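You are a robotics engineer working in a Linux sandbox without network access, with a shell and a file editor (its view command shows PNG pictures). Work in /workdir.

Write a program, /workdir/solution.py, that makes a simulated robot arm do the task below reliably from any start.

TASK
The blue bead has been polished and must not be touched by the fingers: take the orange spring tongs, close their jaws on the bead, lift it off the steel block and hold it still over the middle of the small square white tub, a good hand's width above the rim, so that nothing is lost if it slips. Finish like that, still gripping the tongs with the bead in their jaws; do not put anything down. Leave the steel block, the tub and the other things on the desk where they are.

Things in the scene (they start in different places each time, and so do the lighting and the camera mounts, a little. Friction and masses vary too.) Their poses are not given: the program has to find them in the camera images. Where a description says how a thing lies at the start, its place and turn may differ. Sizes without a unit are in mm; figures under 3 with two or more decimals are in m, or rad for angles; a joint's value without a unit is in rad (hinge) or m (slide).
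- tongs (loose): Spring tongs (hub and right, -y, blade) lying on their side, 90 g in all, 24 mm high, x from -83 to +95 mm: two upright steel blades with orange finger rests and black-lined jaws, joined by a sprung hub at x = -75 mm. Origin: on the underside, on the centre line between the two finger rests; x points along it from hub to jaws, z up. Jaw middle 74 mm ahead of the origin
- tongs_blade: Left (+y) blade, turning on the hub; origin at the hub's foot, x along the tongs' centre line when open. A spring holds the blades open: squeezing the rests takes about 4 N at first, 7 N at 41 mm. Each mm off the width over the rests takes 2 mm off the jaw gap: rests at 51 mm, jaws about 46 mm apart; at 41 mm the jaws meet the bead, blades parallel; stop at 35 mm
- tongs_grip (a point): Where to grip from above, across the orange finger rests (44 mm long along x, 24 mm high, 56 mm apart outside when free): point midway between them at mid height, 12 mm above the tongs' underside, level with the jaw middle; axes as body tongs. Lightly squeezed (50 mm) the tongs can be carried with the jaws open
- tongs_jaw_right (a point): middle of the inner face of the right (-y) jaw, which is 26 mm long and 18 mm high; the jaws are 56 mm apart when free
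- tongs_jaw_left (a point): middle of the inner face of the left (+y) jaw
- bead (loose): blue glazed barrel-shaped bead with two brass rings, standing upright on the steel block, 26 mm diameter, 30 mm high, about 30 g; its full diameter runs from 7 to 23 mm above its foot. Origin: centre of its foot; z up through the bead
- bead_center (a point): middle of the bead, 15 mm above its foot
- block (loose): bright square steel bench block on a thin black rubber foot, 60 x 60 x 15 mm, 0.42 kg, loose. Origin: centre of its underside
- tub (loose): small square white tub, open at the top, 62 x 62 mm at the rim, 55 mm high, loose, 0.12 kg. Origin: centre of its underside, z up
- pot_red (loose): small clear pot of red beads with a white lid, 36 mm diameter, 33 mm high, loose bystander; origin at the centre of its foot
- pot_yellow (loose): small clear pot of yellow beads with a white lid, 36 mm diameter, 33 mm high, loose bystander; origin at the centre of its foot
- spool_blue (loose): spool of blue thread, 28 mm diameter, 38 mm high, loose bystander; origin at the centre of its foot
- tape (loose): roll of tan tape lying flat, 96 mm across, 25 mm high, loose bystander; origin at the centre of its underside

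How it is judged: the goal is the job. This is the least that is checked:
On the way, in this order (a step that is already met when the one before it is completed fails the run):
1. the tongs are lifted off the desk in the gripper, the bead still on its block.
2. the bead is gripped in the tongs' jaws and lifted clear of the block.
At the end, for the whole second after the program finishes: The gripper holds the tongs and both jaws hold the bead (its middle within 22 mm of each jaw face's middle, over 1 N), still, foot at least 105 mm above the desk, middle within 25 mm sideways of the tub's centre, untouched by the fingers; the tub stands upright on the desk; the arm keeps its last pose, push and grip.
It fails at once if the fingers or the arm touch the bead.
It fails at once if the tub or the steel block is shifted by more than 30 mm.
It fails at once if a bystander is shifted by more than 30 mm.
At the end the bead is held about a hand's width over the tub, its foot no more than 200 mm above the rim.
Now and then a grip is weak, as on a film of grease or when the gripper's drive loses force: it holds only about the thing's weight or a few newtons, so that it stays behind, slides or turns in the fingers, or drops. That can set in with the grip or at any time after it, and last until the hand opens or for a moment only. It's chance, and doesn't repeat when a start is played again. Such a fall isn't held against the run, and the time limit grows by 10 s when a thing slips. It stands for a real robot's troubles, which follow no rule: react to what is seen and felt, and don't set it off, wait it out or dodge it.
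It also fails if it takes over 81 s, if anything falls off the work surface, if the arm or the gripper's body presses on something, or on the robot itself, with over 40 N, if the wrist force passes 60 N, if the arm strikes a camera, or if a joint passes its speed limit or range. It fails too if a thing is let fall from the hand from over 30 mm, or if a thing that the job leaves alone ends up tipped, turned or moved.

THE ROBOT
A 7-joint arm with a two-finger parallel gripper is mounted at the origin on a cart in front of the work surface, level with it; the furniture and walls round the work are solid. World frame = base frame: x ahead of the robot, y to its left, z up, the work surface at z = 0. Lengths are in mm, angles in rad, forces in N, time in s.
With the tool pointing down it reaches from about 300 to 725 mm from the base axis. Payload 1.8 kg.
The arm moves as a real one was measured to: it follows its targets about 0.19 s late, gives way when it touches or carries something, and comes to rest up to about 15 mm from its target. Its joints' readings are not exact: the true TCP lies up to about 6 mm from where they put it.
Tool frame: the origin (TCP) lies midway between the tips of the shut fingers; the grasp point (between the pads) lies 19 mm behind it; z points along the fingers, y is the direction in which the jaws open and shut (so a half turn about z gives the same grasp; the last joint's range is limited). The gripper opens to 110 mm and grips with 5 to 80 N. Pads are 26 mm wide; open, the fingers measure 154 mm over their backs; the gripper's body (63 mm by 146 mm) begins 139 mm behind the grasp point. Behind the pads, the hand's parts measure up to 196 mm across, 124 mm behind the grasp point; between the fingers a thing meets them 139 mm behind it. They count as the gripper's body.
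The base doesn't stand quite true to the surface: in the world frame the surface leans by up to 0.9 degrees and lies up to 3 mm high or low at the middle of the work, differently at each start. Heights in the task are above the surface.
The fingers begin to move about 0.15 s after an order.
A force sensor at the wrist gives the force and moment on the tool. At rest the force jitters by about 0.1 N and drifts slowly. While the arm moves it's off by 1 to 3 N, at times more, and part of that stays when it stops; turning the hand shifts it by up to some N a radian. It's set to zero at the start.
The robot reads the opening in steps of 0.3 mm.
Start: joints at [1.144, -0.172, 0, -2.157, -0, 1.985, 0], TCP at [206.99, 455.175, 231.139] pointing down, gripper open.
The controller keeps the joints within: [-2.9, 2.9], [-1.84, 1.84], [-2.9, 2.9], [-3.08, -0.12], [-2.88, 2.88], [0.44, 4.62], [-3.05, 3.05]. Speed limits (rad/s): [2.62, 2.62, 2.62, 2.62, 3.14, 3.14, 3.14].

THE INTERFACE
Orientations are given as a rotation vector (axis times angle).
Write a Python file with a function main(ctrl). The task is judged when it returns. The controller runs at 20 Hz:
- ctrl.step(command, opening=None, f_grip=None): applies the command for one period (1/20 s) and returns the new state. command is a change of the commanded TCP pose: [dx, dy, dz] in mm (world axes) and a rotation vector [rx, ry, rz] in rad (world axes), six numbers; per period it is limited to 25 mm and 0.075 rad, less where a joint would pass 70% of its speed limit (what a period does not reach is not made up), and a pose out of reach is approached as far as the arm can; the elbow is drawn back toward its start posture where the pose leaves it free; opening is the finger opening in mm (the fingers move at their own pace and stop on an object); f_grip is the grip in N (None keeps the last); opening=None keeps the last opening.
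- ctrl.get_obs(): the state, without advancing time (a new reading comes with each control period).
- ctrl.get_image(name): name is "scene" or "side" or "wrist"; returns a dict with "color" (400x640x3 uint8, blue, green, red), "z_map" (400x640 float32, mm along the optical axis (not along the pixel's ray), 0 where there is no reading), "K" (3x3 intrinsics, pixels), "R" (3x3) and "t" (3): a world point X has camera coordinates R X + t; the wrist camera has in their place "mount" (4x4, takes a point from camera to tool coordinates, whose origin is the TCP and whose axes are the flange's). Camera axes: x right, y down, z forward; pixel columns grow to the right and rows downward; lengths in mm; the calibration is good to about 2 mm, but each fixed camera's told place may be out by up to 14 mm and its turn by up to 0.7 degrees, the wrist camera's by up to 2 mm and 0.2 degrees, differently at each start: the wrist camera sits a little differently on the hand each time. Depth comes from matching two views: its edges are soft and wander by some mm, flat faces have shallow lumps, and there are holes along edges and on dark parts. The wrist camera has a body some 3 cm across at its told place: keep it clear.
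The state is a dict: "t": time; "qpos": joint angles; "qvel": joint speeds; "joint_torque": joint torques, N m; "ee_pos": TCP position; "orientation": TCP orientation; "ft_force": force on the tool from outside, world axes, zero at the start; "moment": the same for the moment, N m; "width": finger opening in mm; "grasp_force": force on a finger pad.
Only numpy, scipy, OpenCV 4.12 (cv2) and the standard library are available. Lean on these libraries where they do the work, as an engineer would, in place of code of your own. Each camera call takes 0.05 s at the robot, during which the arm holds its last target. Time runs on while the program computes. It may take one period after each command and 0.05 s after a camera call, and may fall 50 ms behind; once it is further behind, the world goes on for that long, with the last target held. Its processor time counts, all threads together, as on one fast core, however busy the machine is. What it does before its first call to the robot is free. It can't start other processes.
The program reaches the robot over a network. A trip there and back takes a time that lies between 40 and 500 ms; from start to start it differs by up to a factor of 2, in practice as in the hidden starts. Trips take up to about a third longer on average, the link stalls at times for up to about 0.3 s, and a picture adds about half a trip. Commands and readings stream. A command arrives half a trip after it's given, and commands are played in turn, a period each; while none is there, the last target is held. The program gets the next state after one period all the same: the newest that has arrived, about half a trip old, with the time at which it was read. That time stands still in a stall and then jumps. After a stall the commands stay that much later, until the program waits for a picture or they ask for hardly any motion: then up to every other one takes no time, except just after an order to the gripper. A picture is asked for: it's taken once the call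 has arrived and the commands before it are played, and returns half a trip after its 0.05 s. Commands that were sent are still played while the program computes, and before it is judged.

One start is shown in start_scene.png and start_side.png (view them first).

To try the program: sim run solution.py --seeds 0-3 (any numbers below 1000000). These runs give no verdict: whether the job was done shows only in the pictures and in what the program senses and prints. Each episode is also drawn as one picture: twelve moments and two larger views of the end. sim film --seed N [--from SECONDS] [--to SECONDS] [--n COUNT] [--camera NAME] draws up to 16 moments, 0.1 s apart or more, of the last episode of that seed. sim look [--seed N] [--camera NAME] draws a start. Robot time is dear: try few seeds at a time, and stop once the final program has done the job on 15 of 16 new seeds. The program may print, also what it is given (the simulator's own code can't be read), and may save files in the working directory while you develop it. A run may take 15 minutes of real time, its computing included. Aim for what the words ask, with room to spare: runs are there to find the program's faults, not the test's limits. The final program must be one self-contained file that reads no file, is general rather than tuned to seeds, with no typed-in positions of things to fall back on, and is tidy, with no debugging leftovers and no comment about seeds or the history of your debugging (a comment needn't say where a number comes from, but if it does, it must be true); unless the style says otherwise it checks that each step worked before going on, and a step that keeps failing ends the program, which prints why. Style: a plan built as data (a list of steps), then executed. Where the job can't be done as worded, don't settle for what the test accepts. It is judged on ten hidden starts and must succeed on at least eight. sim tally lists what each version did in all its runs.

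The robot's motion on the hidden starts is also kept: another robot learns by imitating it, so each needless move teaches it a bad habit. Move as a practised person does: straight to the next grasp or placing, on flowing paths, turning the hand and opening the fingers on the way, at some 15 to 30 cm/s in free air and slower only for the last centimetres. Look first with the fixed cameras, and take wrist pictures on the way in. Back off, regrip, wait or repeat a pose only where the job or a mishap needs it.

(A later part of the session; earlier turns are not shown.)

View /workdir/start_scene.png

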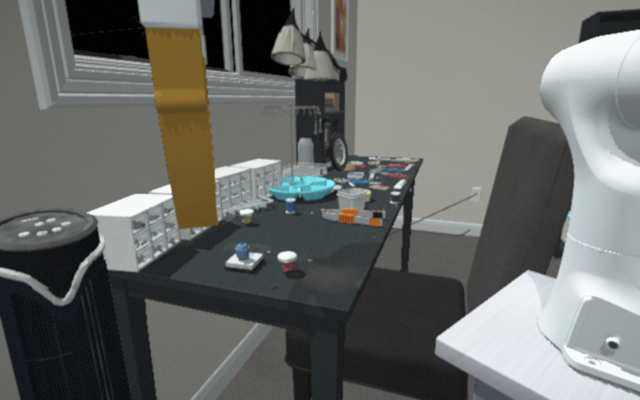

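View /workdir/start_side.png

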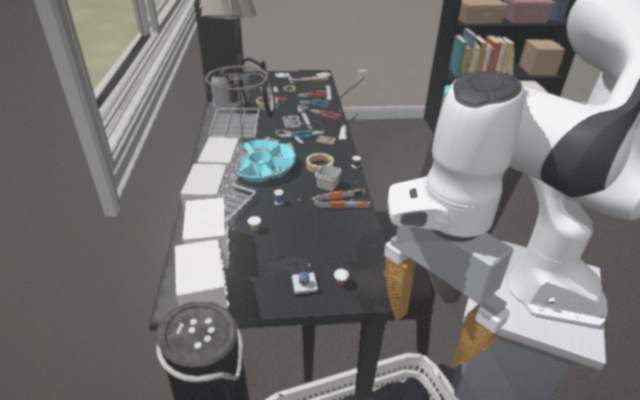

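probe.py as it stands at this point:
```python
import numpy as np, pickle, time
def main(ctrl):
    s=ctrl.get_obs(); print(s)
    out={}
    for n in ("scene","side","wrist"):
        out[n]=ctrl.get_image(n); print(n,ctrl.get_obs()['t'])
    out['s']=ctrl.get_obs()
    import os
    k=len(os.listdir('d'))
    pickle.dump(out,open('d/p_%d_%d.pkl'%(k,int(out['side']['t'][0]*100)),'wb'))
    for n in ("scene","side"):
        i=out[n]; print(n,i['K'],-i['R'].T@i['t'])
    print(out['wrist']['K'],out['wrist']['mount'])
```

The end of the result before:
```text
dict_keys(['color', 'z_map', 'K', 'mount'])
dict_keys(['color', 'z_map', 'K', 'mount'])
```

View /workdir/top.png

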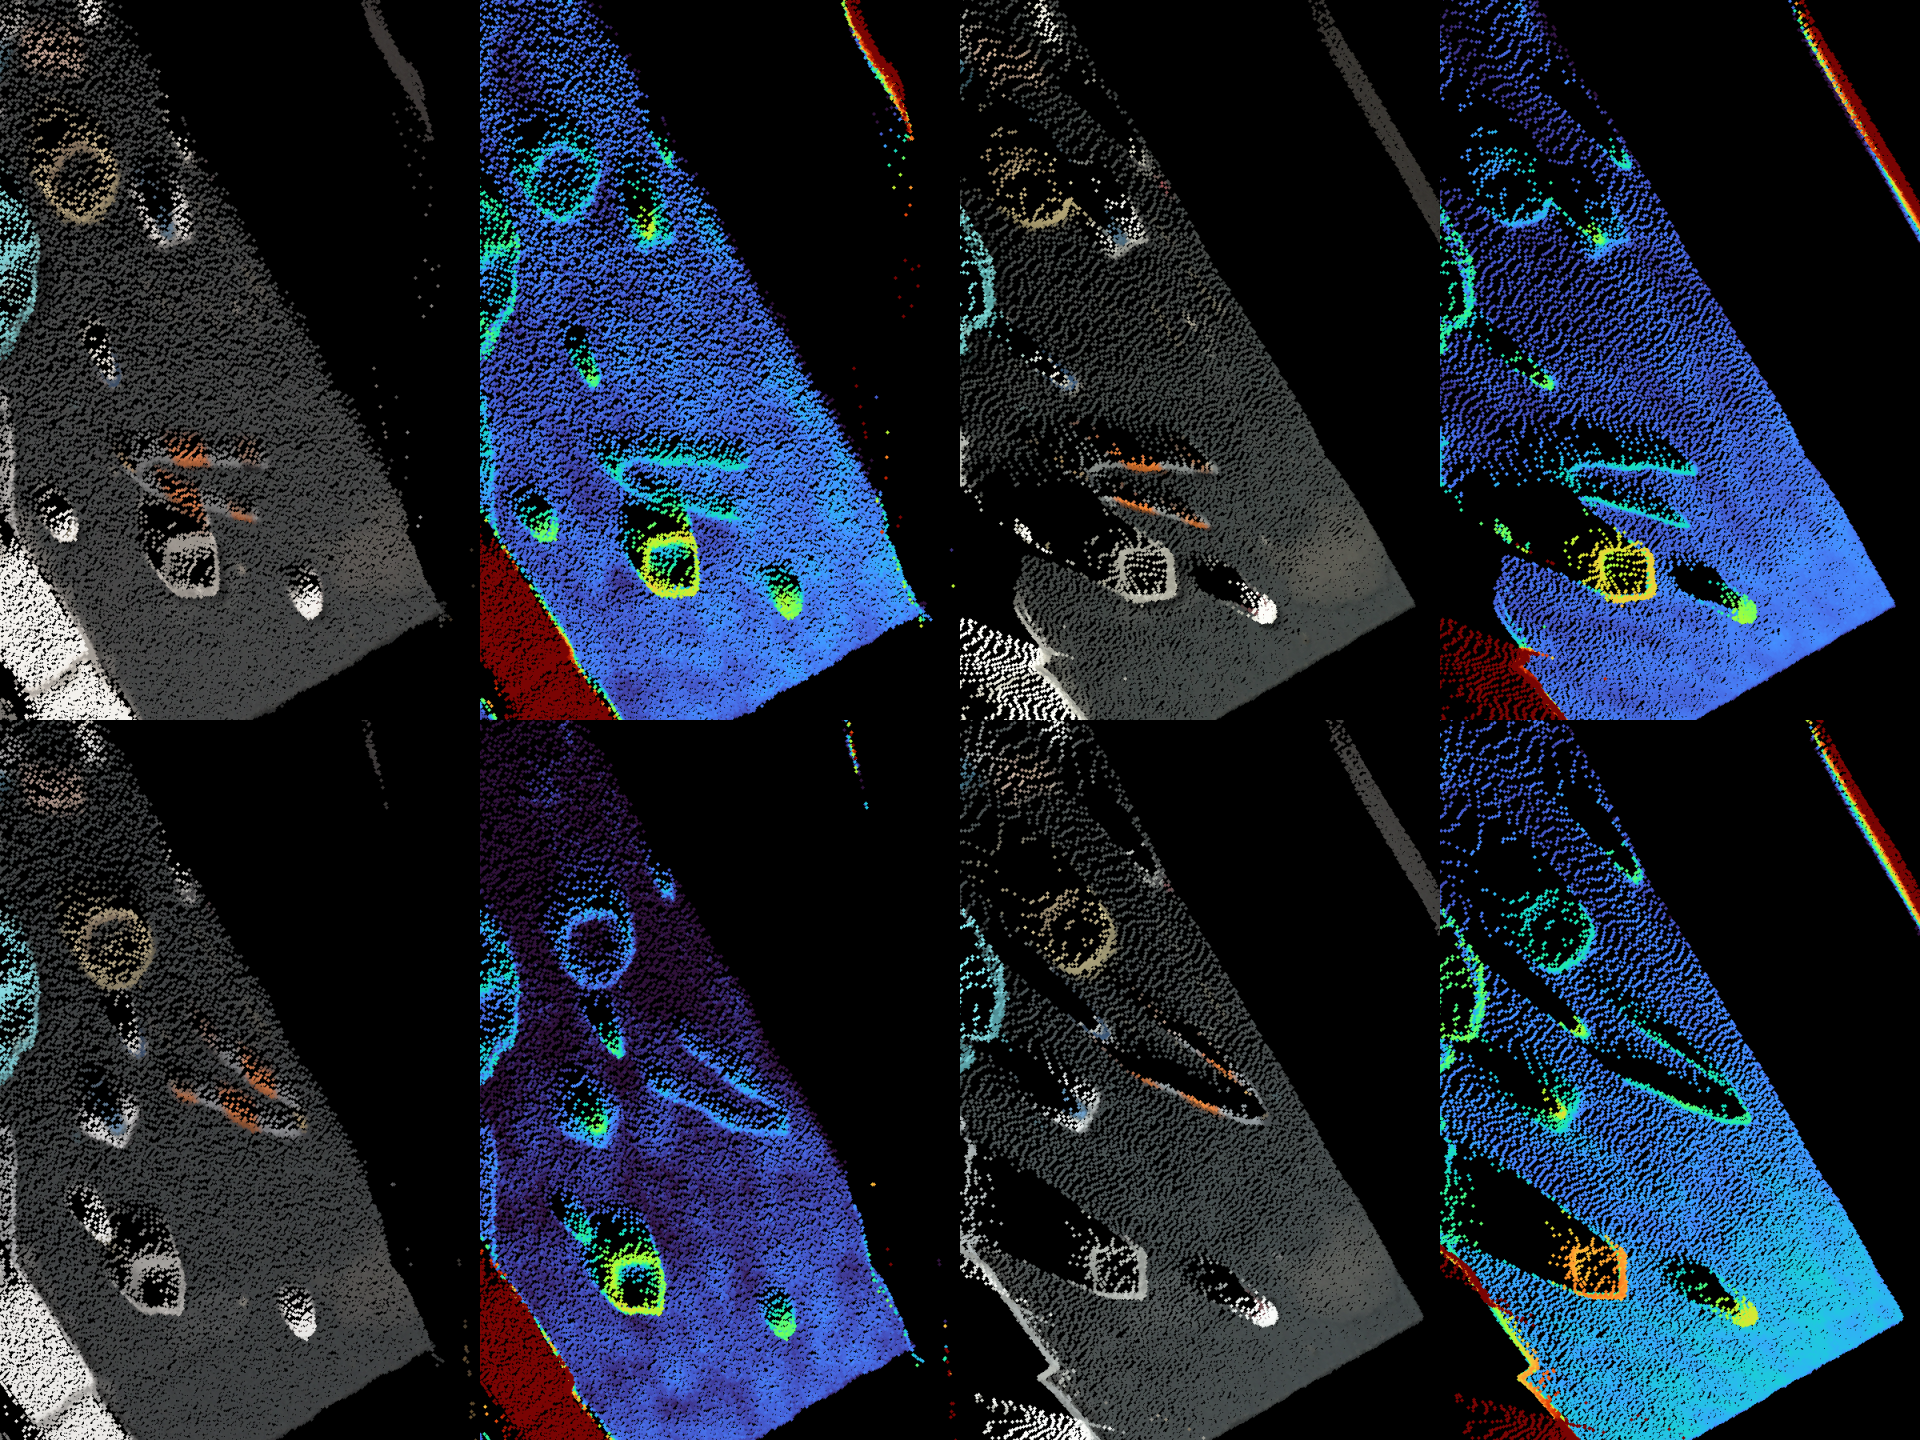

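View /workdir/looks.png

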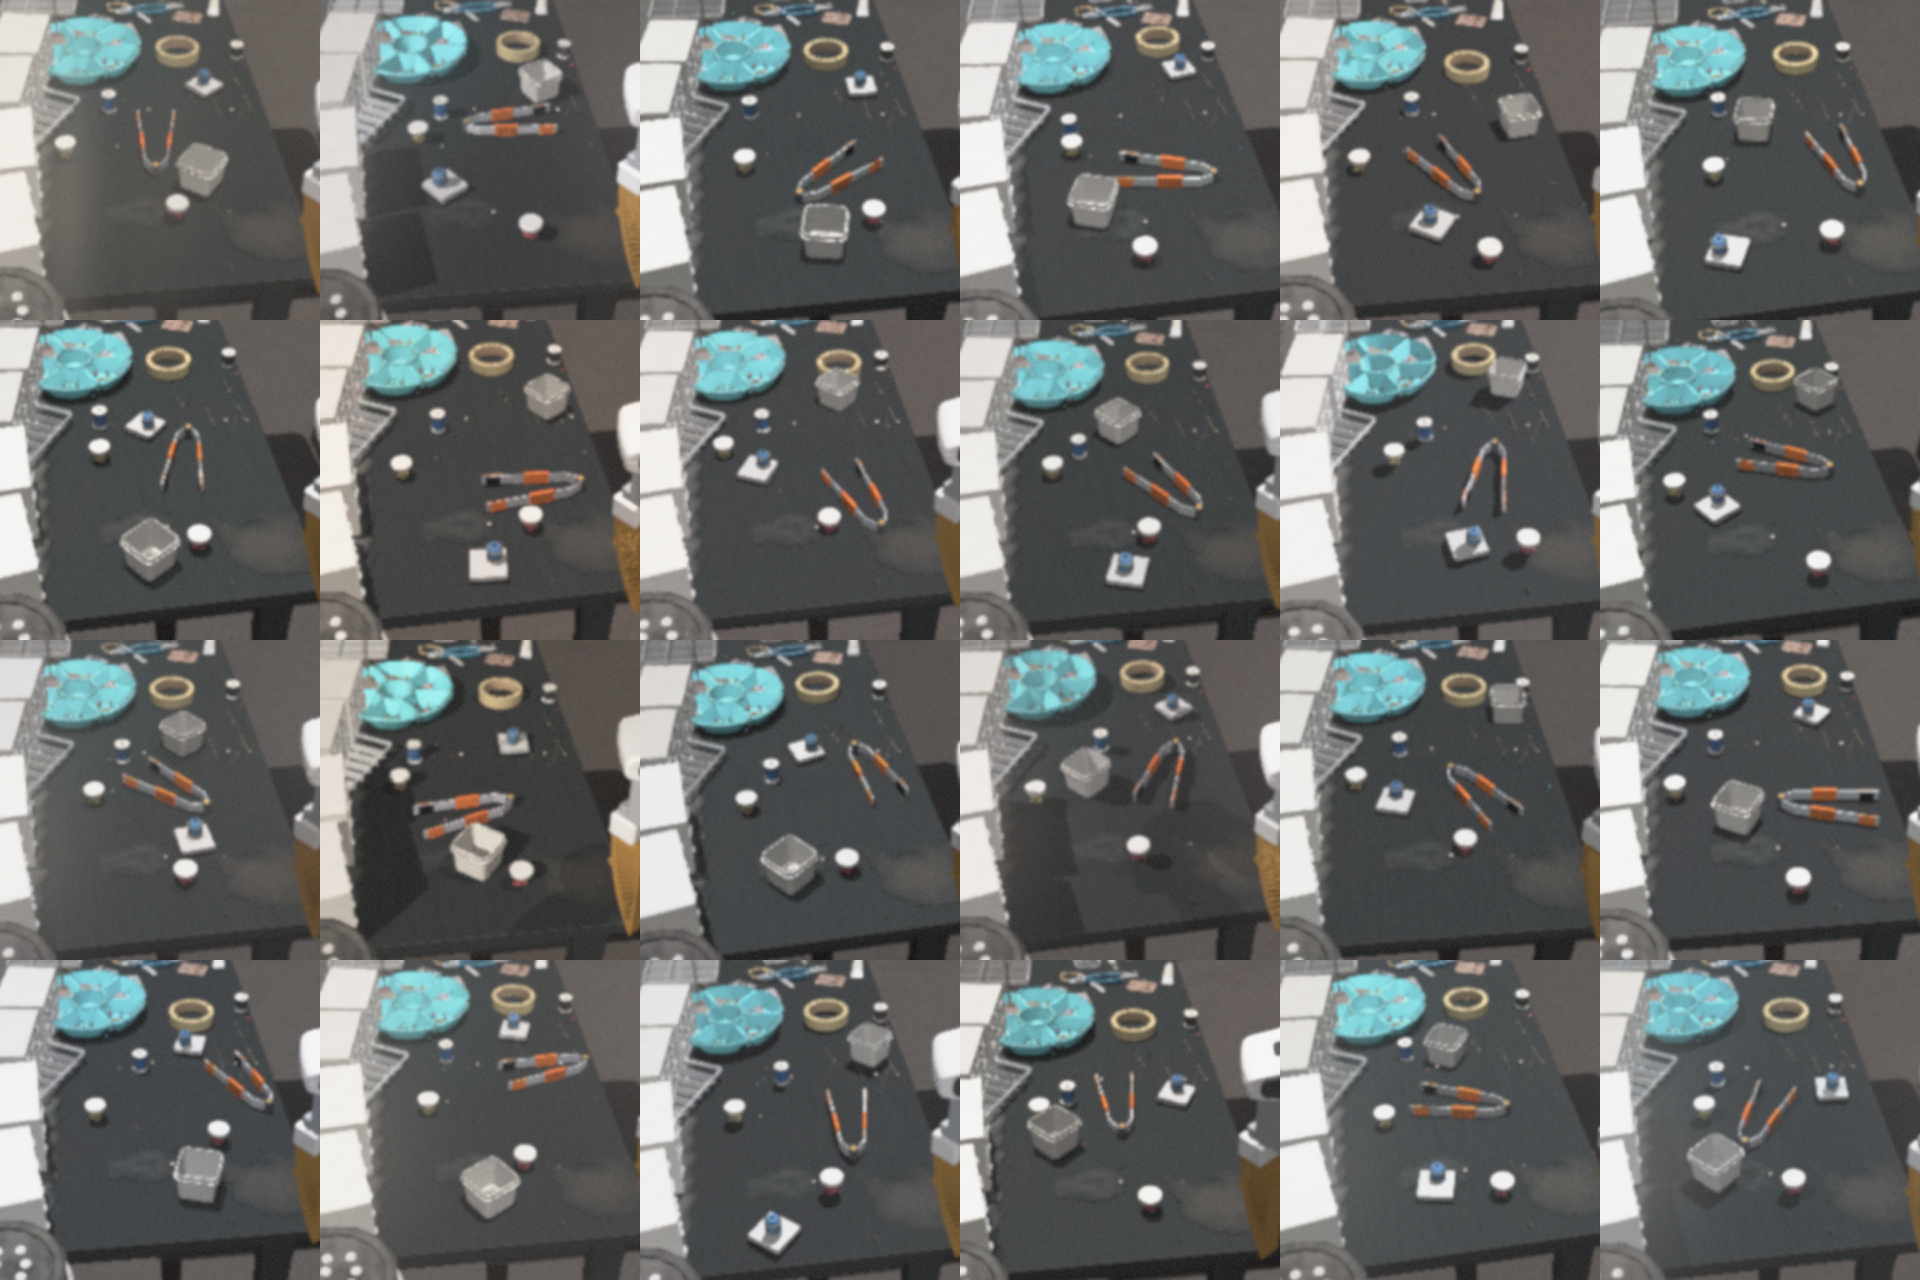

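```bash
cd /workdir; cat > probe2.py <<'E'
import numpy as np, pickle
from scipy.spatial.transform import Rotation as Rot
def down(y): return Rot.from_euler('z',y)*Rot.from_euler('x',np.pi)
def main(ctrl):
    s=ctrl.get_obs(); log=[]; pics=[]
    st=dict(p=s['ee_pos'].copy(),y=1.144)
    def step(d,w=None,f=None):
        s=ctrl.step(d,w,f); log.append((st['p'].copy(),st['y'],s))
    def mv(p,y,T,w=None):
        p0,y0=st['p'].copy(),st['y']; n=int(T*20)
        for k in range(1,n+1):
            u=k/n; u=u**3*(10-15*u+6*u*u)
            q=p0+(np.array(p)-p0)*u; yy=y0+(y-y0)*u
            d=[*(q-st['p']),0,0,yy-st['y']]; st['p']=q; st['y']=yy
            step(d,w)
    def wait(n):
        for _ in range(n): step([0]*6)
    def pic():
        a=ctrl.get_obs(); i=ctrl.get_image('wrist'); pics.append((i,a,ctrl.get_obs(),len(log)))
    mv([540,-81,110],-0.58,3.0,78); wait(20); pic()
    mv([540,-81,50],-0.58,0.8); wait(16); pic()
    for d in ([2,0,0],[0,2,0],[0,0,2],[-4,0,0],[0,-4,0],[0,0,-4]):
        mv(st['p']+d,st['y'],0.2); wait(10)
    mv([640,-56,110],0,1.2); wait(16); pic()
    mv([600,110,160],0.6,1.5); wait(16); pic()
    pickle.dump((log,pics),open('d/q1.pkl','wb'))
E
sim run probe2.py --seeds 1; cat > v3.py <<'E'
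import pickle,cv2,numpy as np
from scipy.spatial.transform import Rotation as Rot
np.set_printoptions(precision=1,suppress=True,linewidth=200)
def down(y): return Rot.from_euler('z',y)*Rot.from_euler('x',np.pi)
log,pics=pickle.load(open('d/q1.pkl','rb'))
for k,(p,y,s) in enumerate(log):
    if k%3==0: print(k,round(s['t'],2),p,s['ee_pos']-p,np.degrees((Rot.from_rotvec(s['orientation'])*down(y).inv()).as_rotvec()),s['ft_force'],round(s['width'],1))
rows=[]
for i,a,b,k in pics:
    print(k,a['t'],b['t'],log[k][2]['t'] if k<len(log) else 0)
    z=i['z_map']; zz=cv2.applyColorMap(np.clip((z-180)/220*255,0,255).astype('u1'),cv2.COLORMAP_TURBO); zz[z==0]=0
    rows.append(np.hstack([i['color'],zz]))
cv2.imwrite('w.png',np.vstack(rows))
E
python3 v3.py
```

View /workdir/w.png

```text
seed 1: ran (16.67 s)
  peaks (forces smoothed over 0.04 s; joint_speed as a share of its limit): {'wrist_N': 1.04, 'joint_speed': 0.24}
seed 1 drawn, picture: /workdir/pics/film_3_1.png
1 run
0 0.0 [207.6 455.5 232. ] [-0.  0.  0.] [ 0.1 -0.  -0. ] [0. 0. 0.] 110.4
3 0.12 [208.5 454.1 231.7] [-0.9  1.4  0.3] [ 0.1 -0.   0.2] [0.1 0.  0.1] 110.4
6 0.27 [212.  448.4 230.4] [-4.4  7.1  1.6] [ 0.1 -0.   1.3] [-0.   0.1  0. ] 107.5
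9 0.42 [219.4 436.5 227.7] [-11.3  18.8   4.3] [ 0.1 -0.   3.4] [-0.2  0.4  0.1] 80.0
12 0.57 [231.4 417.1 223.3] [-20.3  36.4   8.4] [0.1 0.  6.5] [0.1 0.9 0.9] 78.0
15 0.72 [248.1 390.1 217.2] [-30.2  55.9  11.8] [-0.1  0.3 10.1] [-0.1  0.7 -0.9] 78.0
18 0.86 [269.4 355.8 209.4] [-41.9  75.   15.4] [-0.5  0.7 13.7] [-1.2  0.8 -0.7] 78.0
21 1.02 [294.6 315.2 200.1] [-51.2  91.2  19.1] [-0.5  1.1 16.5] [-0.6 -0.2  0.7] 78.0
24 1.16 [322.8 269.5 189.7] [-59.6 107.1  23.1] [-0.4  1.3 19.5] [-2.2 -0.4 -1.5] 78.0
27 1.32 [353.1 220.7 178.6] [-63.2 114.6  25.4] [-0.3  1.3 21.1] [-1.1 -0.   1.8] 78.0
30 1.47 [384.2 170.5 167.2] [-66.2 119.3  27. ] [-0.2  1.2 22.4] [-0.8  1.2 -1.2] 78.0
33 1.61 [414.9 121.  155.9] [-69.2 122.1  28.3] [ 0.   1.1 23.2] [-3.2  2.7 -1.6] 78.0
36 1.77 [443.9  74.1 145.3] [-67.6 115.2  28. ] [ 0.4  0.8 22.3] [-3.6  0.4  0.2] 78.0
39 1.91 [470.2  31.6 135.6] [-68.3 110.2  29.7] [ 0.9  0.3 21.5] [-1.6  0.5  1.9] 78.0
42 2.07 [492.9  -5.  127.3] [-64.9  96.2  26.8] [ 1.2 -0.3 19.1] [-3.7 -0.  -0.2] 78.0
45 2.22 [511.2 -34.5 120.6] [-59.5  79.2  23.6] [ 0.6 -0.6 16.6] [-2.4 -0.1 -1.5] 78.0
48 2.37 [524.7 -56.4 115.6] [-50.7  61.5  20.6] [ 0.2 -0.6 13.7] [-3.2  0.4  0.7] 78.0
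51 2.52 [533.6 -70.7 112.3] [-40.   44.2  16.7] [ 0.1 -0.4 10.4] [-4.3  0.6  1.6] 78.0
54 2.67 [538.3 -78.3 110.6] [-29.   27.3  11.9] [-0.1 -0.2  7.2] [-4.1  0.6  1.4] 78.0
57 2.81 [539.9 -80.8 110. ] [-19.8  12.6   7.4] [-0.3  0.   4.5] [-4.4  0.3  0.8] 78.0
60 2.97 [540. -81. 110.] [-11.8   0.8   3.7] [-0.5  0.1  2.5] [-4.9  0.6  0.1] 78.0
63 3.12 [540. -81. 110.] [-7.7 -3.4  1.8] [-0.6  0.2  1.6] [-4.2  0.7  0. ] 78.0
66 3.27 [540. -81. 110.] [-6.1 -3.5  1.2] [-0.6  0.2  1.3] [-4.4  1.2 -0.1] 78.0
69 3.42 [540. -81. 110.] [-5.6 -2.5  1.3] [-0.5  0.2  1.2] [-4.4  1.4  0.3] 78.0
72 3.56 [540. -81. 110.] [-5.4 -2.   1.2] [-0.4  0.1  1.2] [-4.6  1.3  0. ] 78.0
75 3.72 [540. -81. 110.] [-5.3 -1.8  1. ] [-0.4  0.1  1.1] [-4.6  1.3  0. ] 78.0
78 3.87 [540. -81. 110.] [-5.3 -1.6  0.9] [-0.3  0.1  1.1] [-4.7  1.4 -0.3] 78.0
81 4.33 [540. -81. 109.] [-5.  -0.9  1.7] [-0.1  0.1  1. ] [-4.7  1.3 -0.1] 78.0
84 4.48 [540.  -81.   99.2] [-5.  -1.  11.5] [-0.1  0.1  1. ] [-4.8  1.3 -0.1] 78.0
87 4.63 [540. -81.  80.] [-5.  -0.7 30.6] [-0.1  0.1  1. ] [-4.5  1.4  0. ] 78.0
90 4.78 [540.  -81.   60.8] [-4.5 -0.8 47.2] [-0.1  0.2  1. ] [-4.8  1.1  0.7] 78.0
93 4.92 [540. -81.  51.] [-2.  -2.2 46.3] [-0.4 -0.   1. ] [-4.8  1.2  0.4] 78.0
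96 5.08 [540. -81.  50.] [-1.8 -3.3 25.5] [-0.7  0.1  0.9] [-5.3  1.8 -0.1] 78.0
99 5.23 [540. -81.  50.] [-3.1 -3.5  7.2] [-0.8  0.5  0.9] [-4.4  2.3 -1.3] 78.0
102 5.38 [540. -81.  50.] [-3.6 -3.7  0.2] [-0.8  0.8  0.9] [-4.7  1.1 -0.9] 78.0
105 5.53 [540. -81.  50.] [-3.3 -3.6 -0.2] [-0.7  0.7  0.8] [-4.5  1.1  0.6] 78.0
108 5.68 [540. -81.  50.] [-3.2 -3.4 -0.3] [-0.6  0.7  0.8] [-4.7  1.1  0.2] 78.0
111 5.83 [540. -81.  50.] [-3.1 -3.  -0.4] [-0.5  0.7  0.8] [-4.7  0.9  0.3] 78.0
114 6.29 [541.8 -81.   50. ] [-4.8 -2.2 -0.7] [-0.3  0.6  0.8] [-4.9  1.2  0.2] 78.0
117 6.45 [542. -81.  50.] [-4.9 -2.2 -0.7] [-0.3  0.6  0.8] [-4.9  1.1  0.2] 78.0
120 6.6 [542. -81.  50.] [-4.8 -1.8 -0.7] [-0.3  0.6  0.8] [-4.7  1.3 -0. ] 78.0
123 6.75 [542. -81.  50.] [-4.6 -1.3 -0.8] [-0.2  0.6  0.8] [-4.6  1.2  0.3] 78.0
126 6.9 [542.  -80.8  50. ] [-4.5 -1.2 -0.9] [-0.1  0.6  0.8] [-4.7  1.2  0.1] 78.0
129 7.05 [542. -79.  50.] [-4.5 -2.8 -0.9] [-0.1  0.6  0.8] [-4.4  1.1  0.1] 78.0
132 7.19 [542. -79.  50.] [-4.5 -2.5 -1. ] [-0.   0.6  0.8] [-4.8  1.1  0.1] 78.0
135 7.34 [542. -79.  50.] [-4.3 -1.2 -1.1] [0.1 0.5 0.8] [-4.9  1.1  0.2] 78.0
138 7.5 [542. -79.  50.] [-4.1  0.1 -1.1] [0.1 0.5 0.8] [-4.8  1.2  0.4] 78.0
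141 7.64 [542. -79.  51.] [-4.   0.4 -2.2] [0.2 0.5 0.8] [-4.9  1.   0.2] 78.0
144 7.8 [542. -79.  52.] [-4.   0.4 -3.2] [0.2 0.5 0.8] [-4.8  1.1  0.5] 78.0
147 7.95 [542. -79.  52.] [-3.9  0.5 -3.2] [0.3 0.5 0.8] [-4.6  1.   0.3] 78.0
150 8.1 [542. -79.  52.] [-3.2  0.6 -2.7] [0.3 0.4 0.7] [-4.8  1.1  0.5] 78.0
153 8.25 [542. -79.  52.] [-2.8  0.8 -2.5] [0.3 0.4 0.7] [-4.7  1.1  0.2] 78.0
156 8.4 [538.4 -79.   52. ] [ 0.8  1.  -2.5] [0.4 0.4 0.7] [-4.5  1.1  0.4] 78.0
159 8.55 [538. -79.  52.] [ 1.2  1.1 -2.5] [0.4 0.4 0.7] [-4.7  1.2  0.3] 78.0
162 8.7 [538. -79.  52.] [ 1.2  1.1 -2.5] [0.4 0.4 0.7] [-4.8  1.1  0.3] 78.0
165 8.85 [538. -79.  52.] [ 1.2  0.8 -2.6] [0.5 0.4 0.6] [-4.7  1.1  0.2] 78.0
168 8.99 [538.  -79.4  52. ] [ 1.1  1.3 -2.6] [0.5 0.4 0.6] [-4.8  1.2  0.2] 78.0
171 9.15 [538. -83.  52.] [ 1.2  5.1 -2.6] [0.5 0.4 0.6] [-4.6  1.1  0.4] 78.0
174 9.3 [538. -83.  52.] [ 1.2  5.  -2.6] [0.6 0.4 0.6] [-4.6  1.5  0.4] 78.0
177 9.45 [538. -83.  52.] [ 0.9  3.1 -2.6] [0.6 0.4 0.4] [-4.8  1.2  0.1] 78.0
180 9.6 [538. -83.  52.] [ 0.6  1.4 -2.6] [0.6 0.4 0.2] [-4.6  1.3  0.4] 78.0
183 9.75 [538. -83.  50.] [ 0.6  1.4 -0.6] [0.6 0.4 0.2] [-4.6  1.3  0.5] 78.0
186 9.9 [538. -83.  48.] [0.7 1.9 1.3] [0.6 0.4 0.2] [-4.8  1.2  0.2] 78.0
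189 10.04 [538. -83.  48.] [0.7 2.  1.4] [0.6 0.4 0.3] [-4.7  1.1  0.1] 78.0
192 10.19 [538. -83.  48.] [0.7 2.  1.3] [0.6 0.4 0.3] [-4.7  1.3  0.1] 78.0
195 10.35 [538. -83.  48.] [0.7 1.9 1.3] [0.6 0.4 0.3] [-4.8  1.   0.2] 78.0
198 10.5 [539.6 -82.6  49. ] [-1.   1.5  0.3] [ 0.6  0.4 -0.2] [-4.8  1.1  0.2] 78.0
201 10.65 [548.6 -80.2  54.4] [-9.9 -0.9 -5.1] [ 0.6  0.4 -3.1] [-4.7  1.2  0.2] 78.0
204 10.79 [566.1 -75.6  65.1] [-27.4  -5.3 -15.8] [ 0.6  0.4 -8.7] [-4.8  1.1  0.3] 78.0
207 10.95 [589.  -69.5  79. ] [-47.1  -9.4 -27.7] [  0.4   0.2 -14.8] [-5.   1.5  0.1] 78.0
210 11.1 [611.9 -63.4  92.9] [-55.5 -11.1 -31.7] [  0.4  -0.9 -17.9] [-5.7  0.6  0.1] 78.0
213 11.25 [629.4 -58.8 103.6] [-53.5  -9.3 -26.9] [  0.4  -1.3 -17.1] [-3.8  1.   0.7] 78.0
216 11.4 [638.4 -56.4 109. ] [-39.7  -4.9 -15.8] [  0.4  -1.5 -12.8] [-3.2 -0.  -1.3] 78.0
219 11.55 [640. -56. 110.] [-20.6   0.1  -4.1] [ 0.3 -1.6 -7.1] [-3.6 -0.4  1.5] 78.0
222 11.7 [640. -56. 110.] [-6.2  3.   2.1] [ 0.3 -1.6 -3.1] [-3.5  0.1 -0.4] 78.0
225 11.85 [640. -56. 110.] [0.4 3.3 2.5] [ 0.3 -1.6 -1.4] [-3.5 -0.4  0.7] 78.0
228 12.0 [640. -56. 110.] [1.8 3.  0.8] [ 0.3 -1.5 -1. ] [-3.  -0.6 -0.3] 78.0
231 12.15 [640. -56. 110.] [1.8 3.  0.1] [ 0.4 -1.4 -0.8] [-3.4 -0.2 -0.1] 78.0
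234 12.3 [640. -56. 110.] [1.8 3.  0.3] [ 0.4 -1.4 -0.8] [-3.4 -0.1  0.3] 78.0
237 12.77 [639.9 -55.6 110.1] [2.1 2.5 0.3] [ 0.4 -1.4 -0.8] [-3.6 -0.3  0.4] 78.0
240 12.91 [638.6 -50.1 111.8] [ 3.4 -2.9 -1.3] [ 0.4 -1.4 -2. ] [-3.5 -0.2  0.2] 78.0
243 13.07 [635.1 -35.8 116.1] [  6.8 -17.2  -5.6] [ 0.4 -1.4 -4.9] [-3.5 -0.2  0.4] 78.0
246 13.22 [629.5 -12.6 123.1] [ 12.2 -39.6 -12.7] [ 0.5 -1.4 -9. ] [-3.  -1.1  0.7] 78.0
249 13.37 [622.5  16.7 131.9] [ 19.2 -60.  -21.4] [  0.6  -1.2 -12.9] [-3.2 -0.7  0.1] 78.0
252 13.52 [615.1  47.5 141.2] [ 25.9 -69.8 -27. ] [  0.9  -1.  -15.3] [-3.  -1.5 -0.9] 78.0
255 13.67 [608.4  75.2 149.5] [ 30.2 -67.3 -26.2] [  1.1  -0.9 -15.6] [-1.2 -0.6 -0.5] 78.0
258 13.81 [603.5  95.6 155.7] [ 29.5 -55.8 -22. ] [  1.2  -0.9 -14. ] [-1.4 -1.6 -0.4] 78.0
261 13.97 [600.8 106.8 159. ] [ 23.7 -33.9 -14.6] [  1.2  -0.9 -10. ] [-2.4  0.8  0.3] 78.0
264 14.12 [600.  109.9 160. ] [ 17.3 -12.9  -7.7] [ 1.2 -1.  -5.9] [-1.6  0.  -0. ] 78.0
267 14.27 [600. 110. 160.] [12.8  1.2 -2.9] [ 1.2 -1.  -2.8] [-2.2 -0.2  0.7] 78.0
270 14.42 [600. 110. 160.] [11.   6.2 -1.3] [ 1.1 -1.  -1.4] [-2.1 -0.2 -0.2] 78.0
273 14.57 [600. 110. 160.] [10.7  6.  -1.6] [ 1.1 -1.  -1. ] [-1.9 -0.3 -0.3] 78.0
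276 14.72 [600. 110. 160.] [10.7  4.5 -2. ] [ 1.  -1.  -0.9] [-1.6 -0.6  0.1] 78.0
279 14.86 [600. 110. 160.] [10.7  3.8 -2.1] [ 0.9 -1.  -0.8] [-1.5 -0.5  0.1] 78.0
80 3.9083 4.2333 4.2833
112 5.825 6.15 6.2
236 12.35 12.6667 12.7167
282 14.9583 15.2833 0
```

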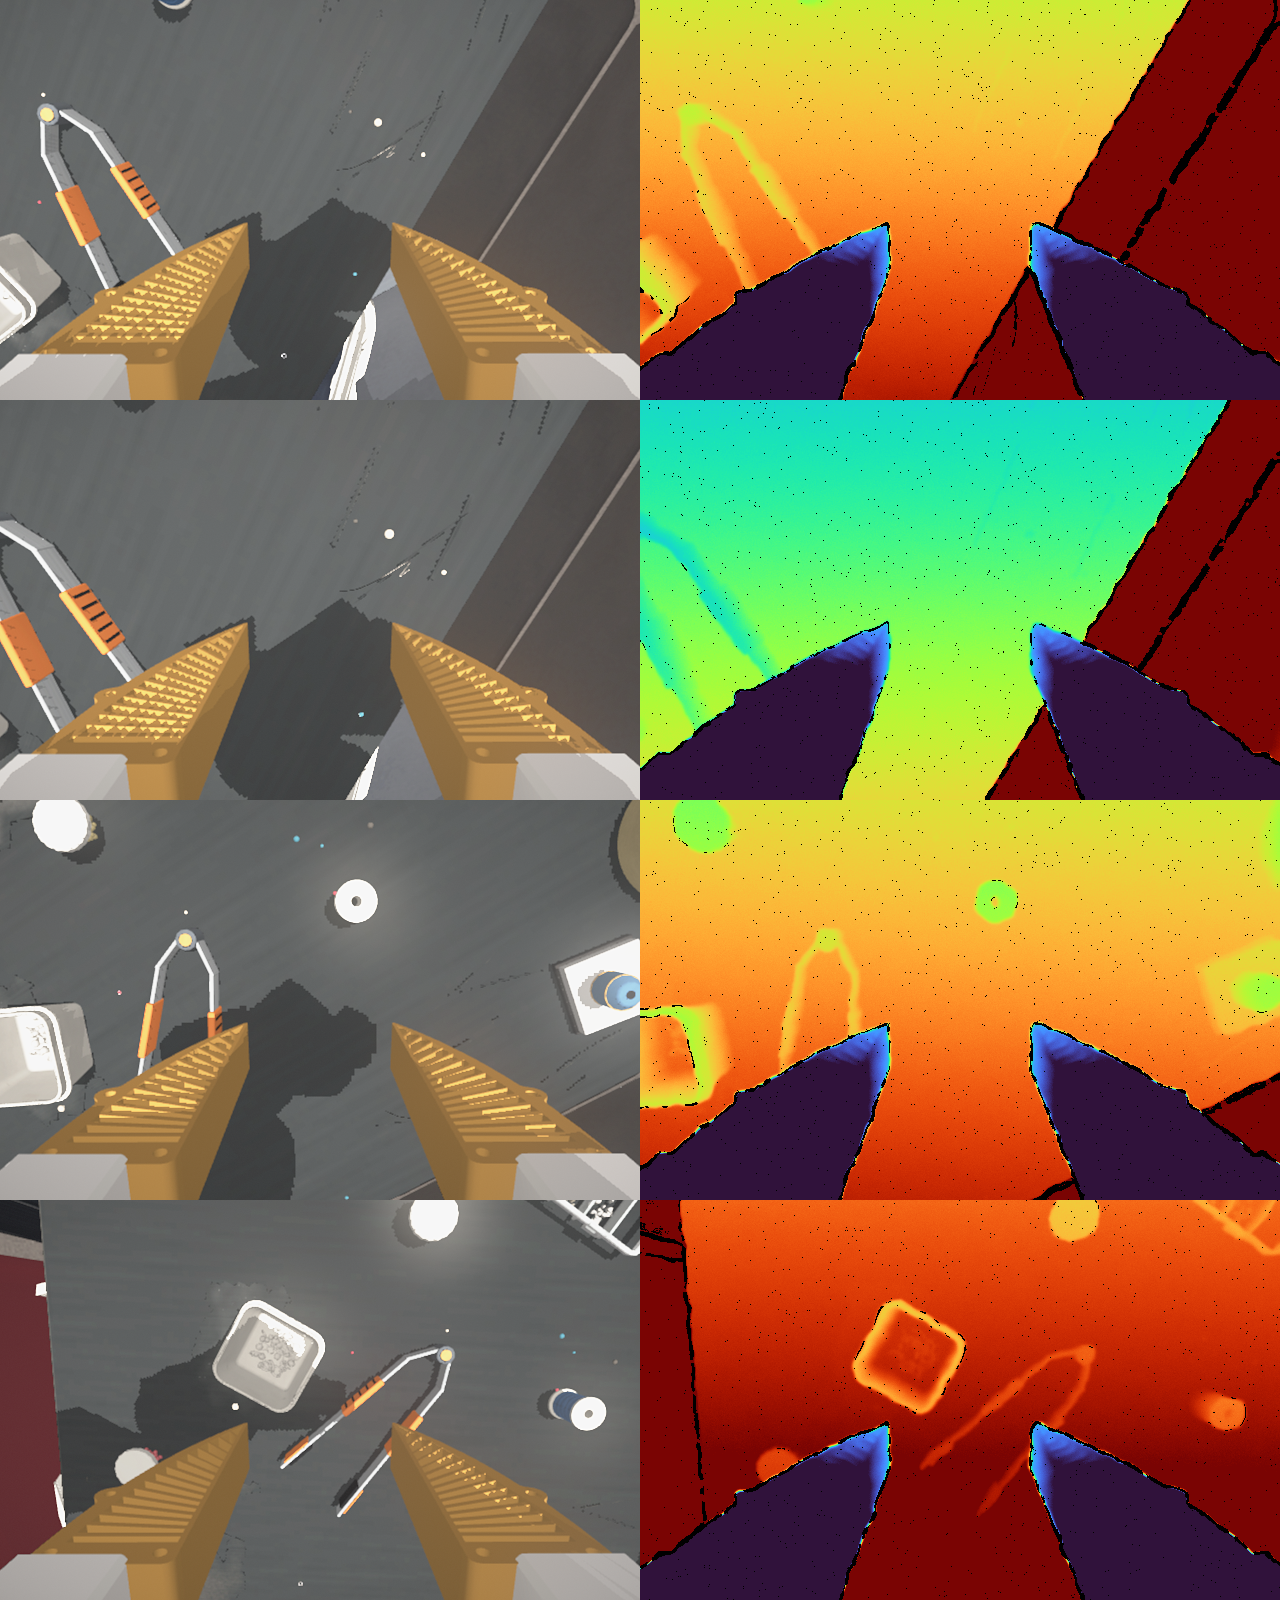

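```bash
cd /workdir; cat > v4.py <<'E'
import pickle,cv2,numpy as np
from scipy.spatial.transform import Rotation as Rot
np.set_printoptions(precision=2,suppress=True,linewidth=200)
log,pics=pickle.load(open('d/q1.pkl','rb'))
out=[]
for i,a,b,k in pics:
    T=np.eye(4);T[:3,:3]=Rot.from_rotvec(b['orientation']).as_matrix();T[:3,3]=b['ee_pos'];C=T@i['mount']
    z=i['z_map'];K=i['K'];v,u=np.mgrid[:400,:640]
    Pc=np.dstack([(u-K[0,2])/K[0,0]*z,(v-K[1,2])/K[1,1]*z,z]);P=Pc@C[:3,:3].T+C[:3,3]
    m=(z>0)&(abs(P[...,2])<10);p=P[m]
    for _ in range(4):
        A=np.c_[p[:,:2]-[620,0],np.ones(len(p))];c=np.linalg.lstsq(A,p[:,2],rcond=None)[0];r=A@c-p[:,2];p=p[abs(r)<2.5*r.std()]
    print(np.degrees(c[:2]),c[2],r.std())
    h=P[...,2]-((P[...,:2]-[620,0])@c[:2]+c[2])
    g=np.mgrid[-110:110:.25,-55:55:.25]; y=np.radians(168)
    X=622+g[0]*np.cos(y)-g[1]*np.sin(y);Y=42+g[0]*np.sin(y)+g[1]*np.cos(y)
    W=np.dstack([X,Y,(X-620)*c[0]+Y*c[1]+c[2]+24]);q=(W-C[:3,3])@C[:3,:3]@K.T
    mx,my=(q[...,0]/q[...,2]).astype('f4').T,(q[...,1]/q[...,2]).astype('f4').T
    o=cv2.remap(i['color'],mx,my,cv2.INTER_CUBIC); hh=cv2.remap(h.astype('f4'),mx,my,cv2.INTER_NEAREST)
    hh=cv2.applyColorMap(np.clip(hh/30*255,0,255).astype('u1'),cv2.COLORMAP_TURBO)
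    o=o.copy();o[20::40,::4]=(0,255,0);o[::4,::40]=(0,255,0)
    out.append(np.hstack([o,hh]))
    Pt=Pc@i['mount'][:3,:3].T+i['mount'][:3,3]
    print(Pt[226,245],Pt[240,246],Pt[260,245],Pt[226,394])
cv2.imwrite('o.png',np.vstack(out))
E
python3 v4.py
```

View /workdir/o.png

```text
[-0.37 -0.46] 1.5454028784338472 0.7394507431858232
[  9.77 -40.27  -0.48] [  3.05 -39.44  -4.02] [ -4.09 -38.54 -14.56] [ 8.45 40.89  3.41]
[-0.36 -0.39] 1.4184470194327812 0.676018775369415
[ 11.28 -39.44  -5.17] [  5.21 -38.36 -10.08] [ -3.84 -38.43 -15.18] [ 7.37 41.51  6.75]
[-0.32 -0.54] 1.2283714926484834 0.7312184668955317
[  9.46 -40.45   0.49] [  2.71 -39.61  -3.08] [ -4.07 -38.53 -14.61] [ 8.62 40.79  2.88]
[-0.22 -0.53] 2.814197728254704 0.7981834929984123
[  9.43 -40.46   0.57] [  3.32 -39.3   -4.79] [ -3.78 -38.4  -15.34] [  80.74   -0.82 -221.63]
```

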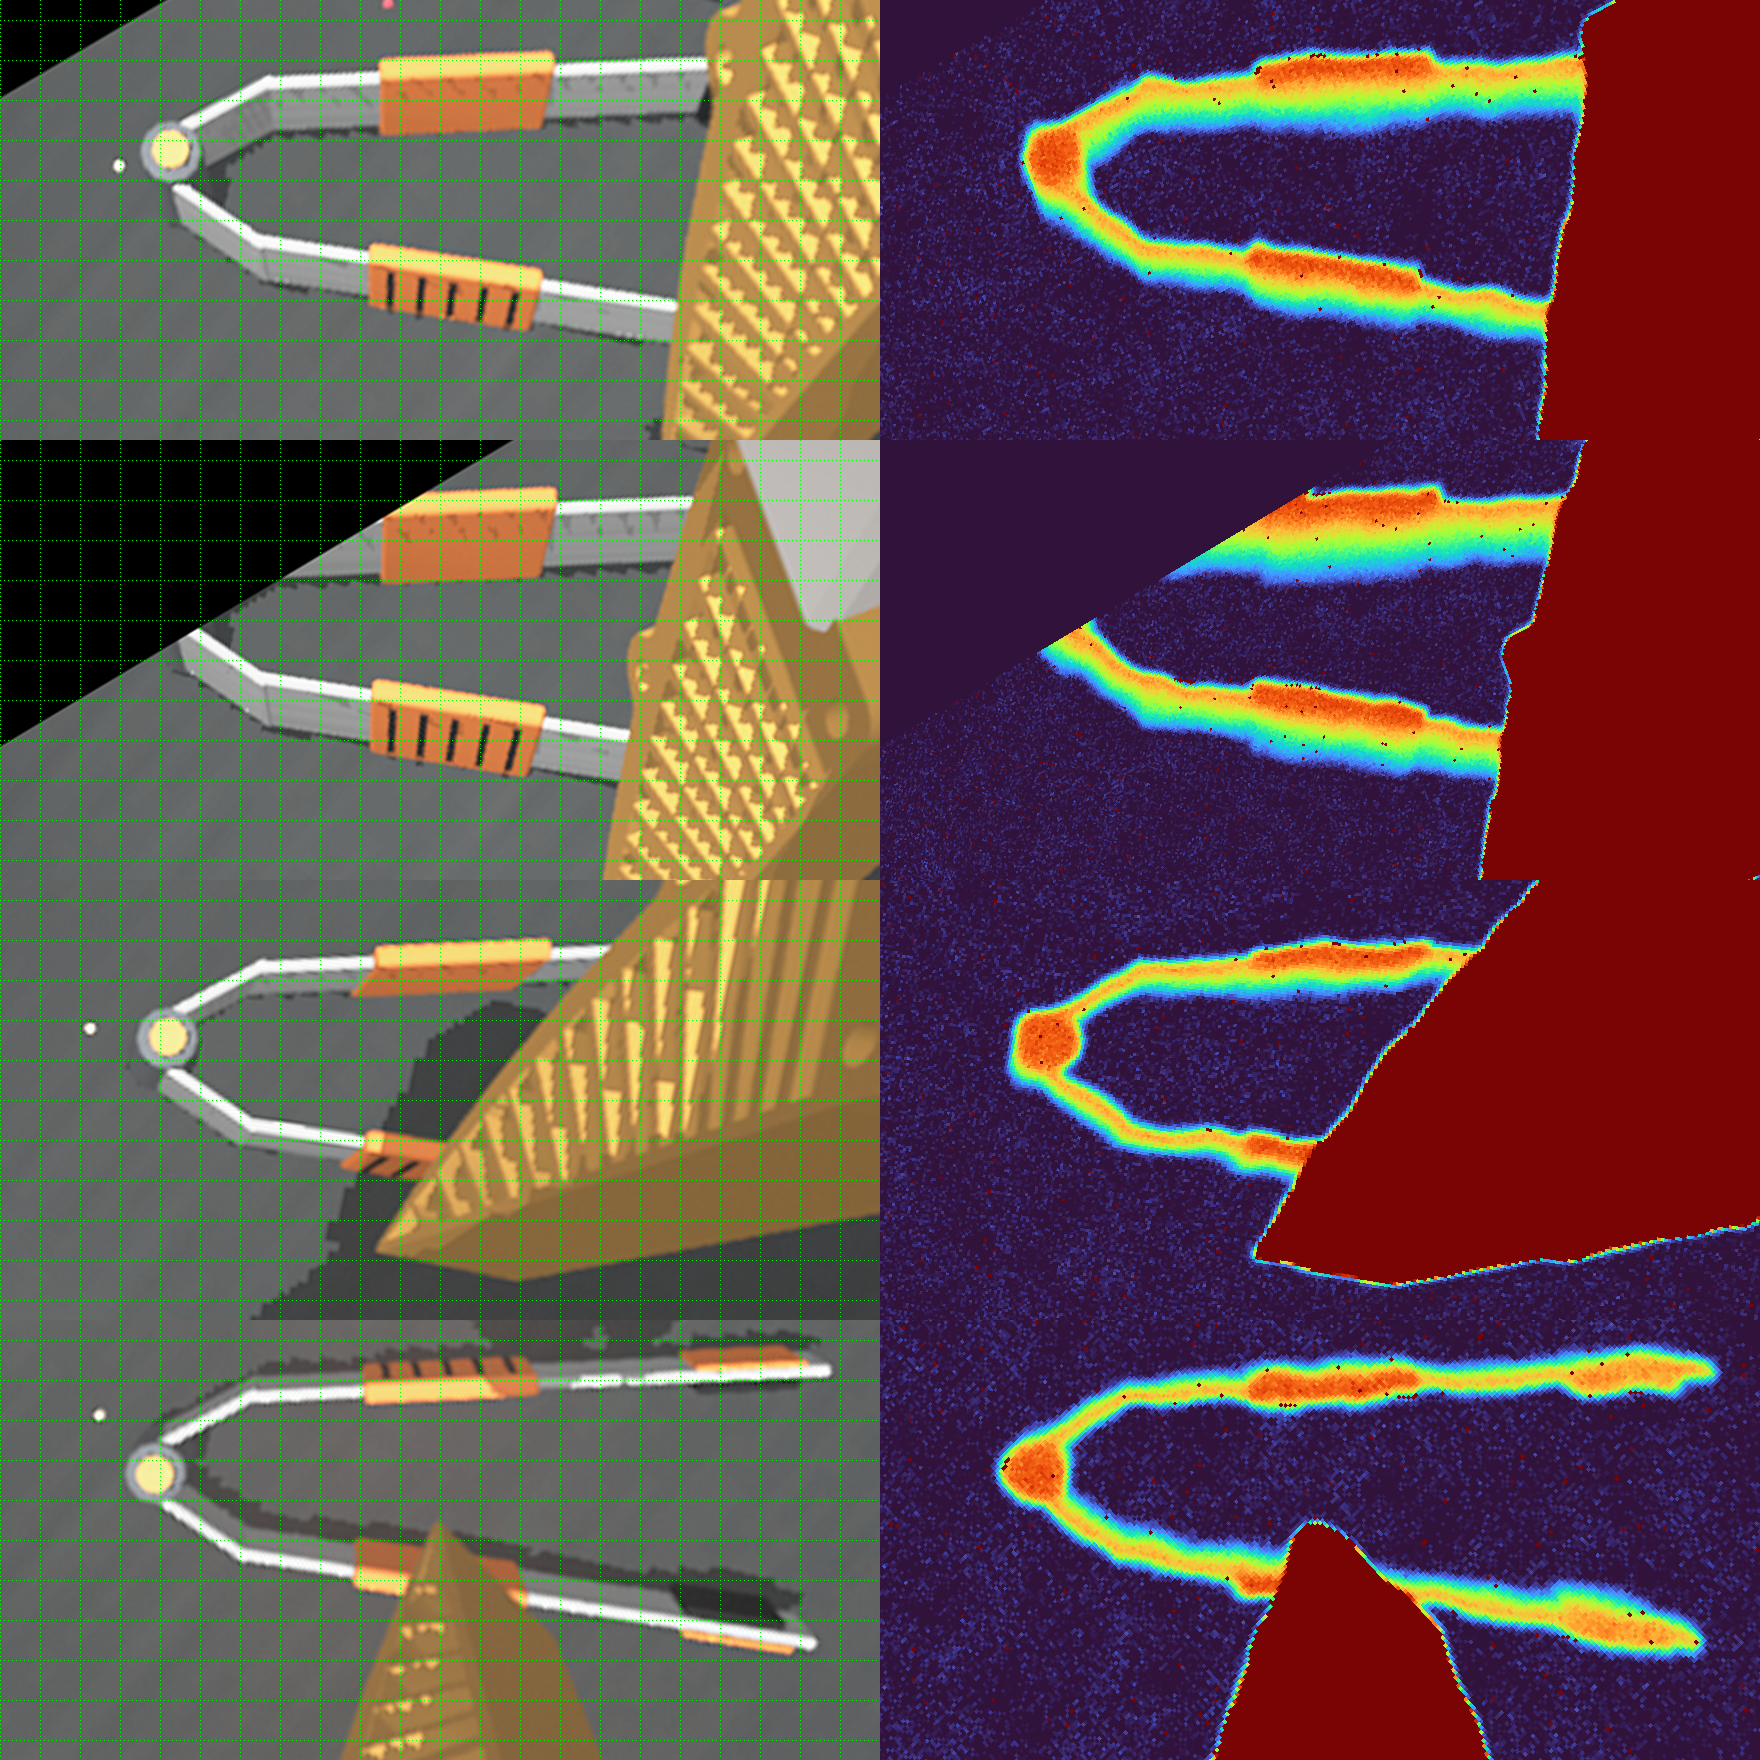

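```bash
cd /workdir; cat > probe.py <<'E'
import numpy as np, pickle
def main(ctrl):
    out={n:ctrl.get_image(n) for n in ("side","scene")}
    f='d/p_%d.pkl'%int(out['side']['t'][0]*1000); pickle.dump(out,open(f,'wb')); print(f)
E
sim run probe.py --seeds 10,11,13,15,18,20,23,25,28,31 | grep -E "seed|pkl"
```

```text
seed 10: ran (2.3 s)
    d/p_548685.pkl
seed 11: ran (2.02 s)
    d/p_563784.pkl
seed 13: ran (1.95 s)
    d/p_561942.pkl
seed 15: ran (2.18 s)
    d/p_562281.pkl
seed 18: ran (2.15 s)
    d/p_557828.pkl
seed 20: ran (1.94 s)
    d/p_581431.pkl
seed 23: ran (2.32 s)
    d/p_529834.pkl
seed 25: ran (2.25 s)
    d/p_540599.pkl
seed 28: ran (2.18 s)
    d/p_545745.pkl
seed 31: ran (2.01 s)
    d/p_517409.pkl
```

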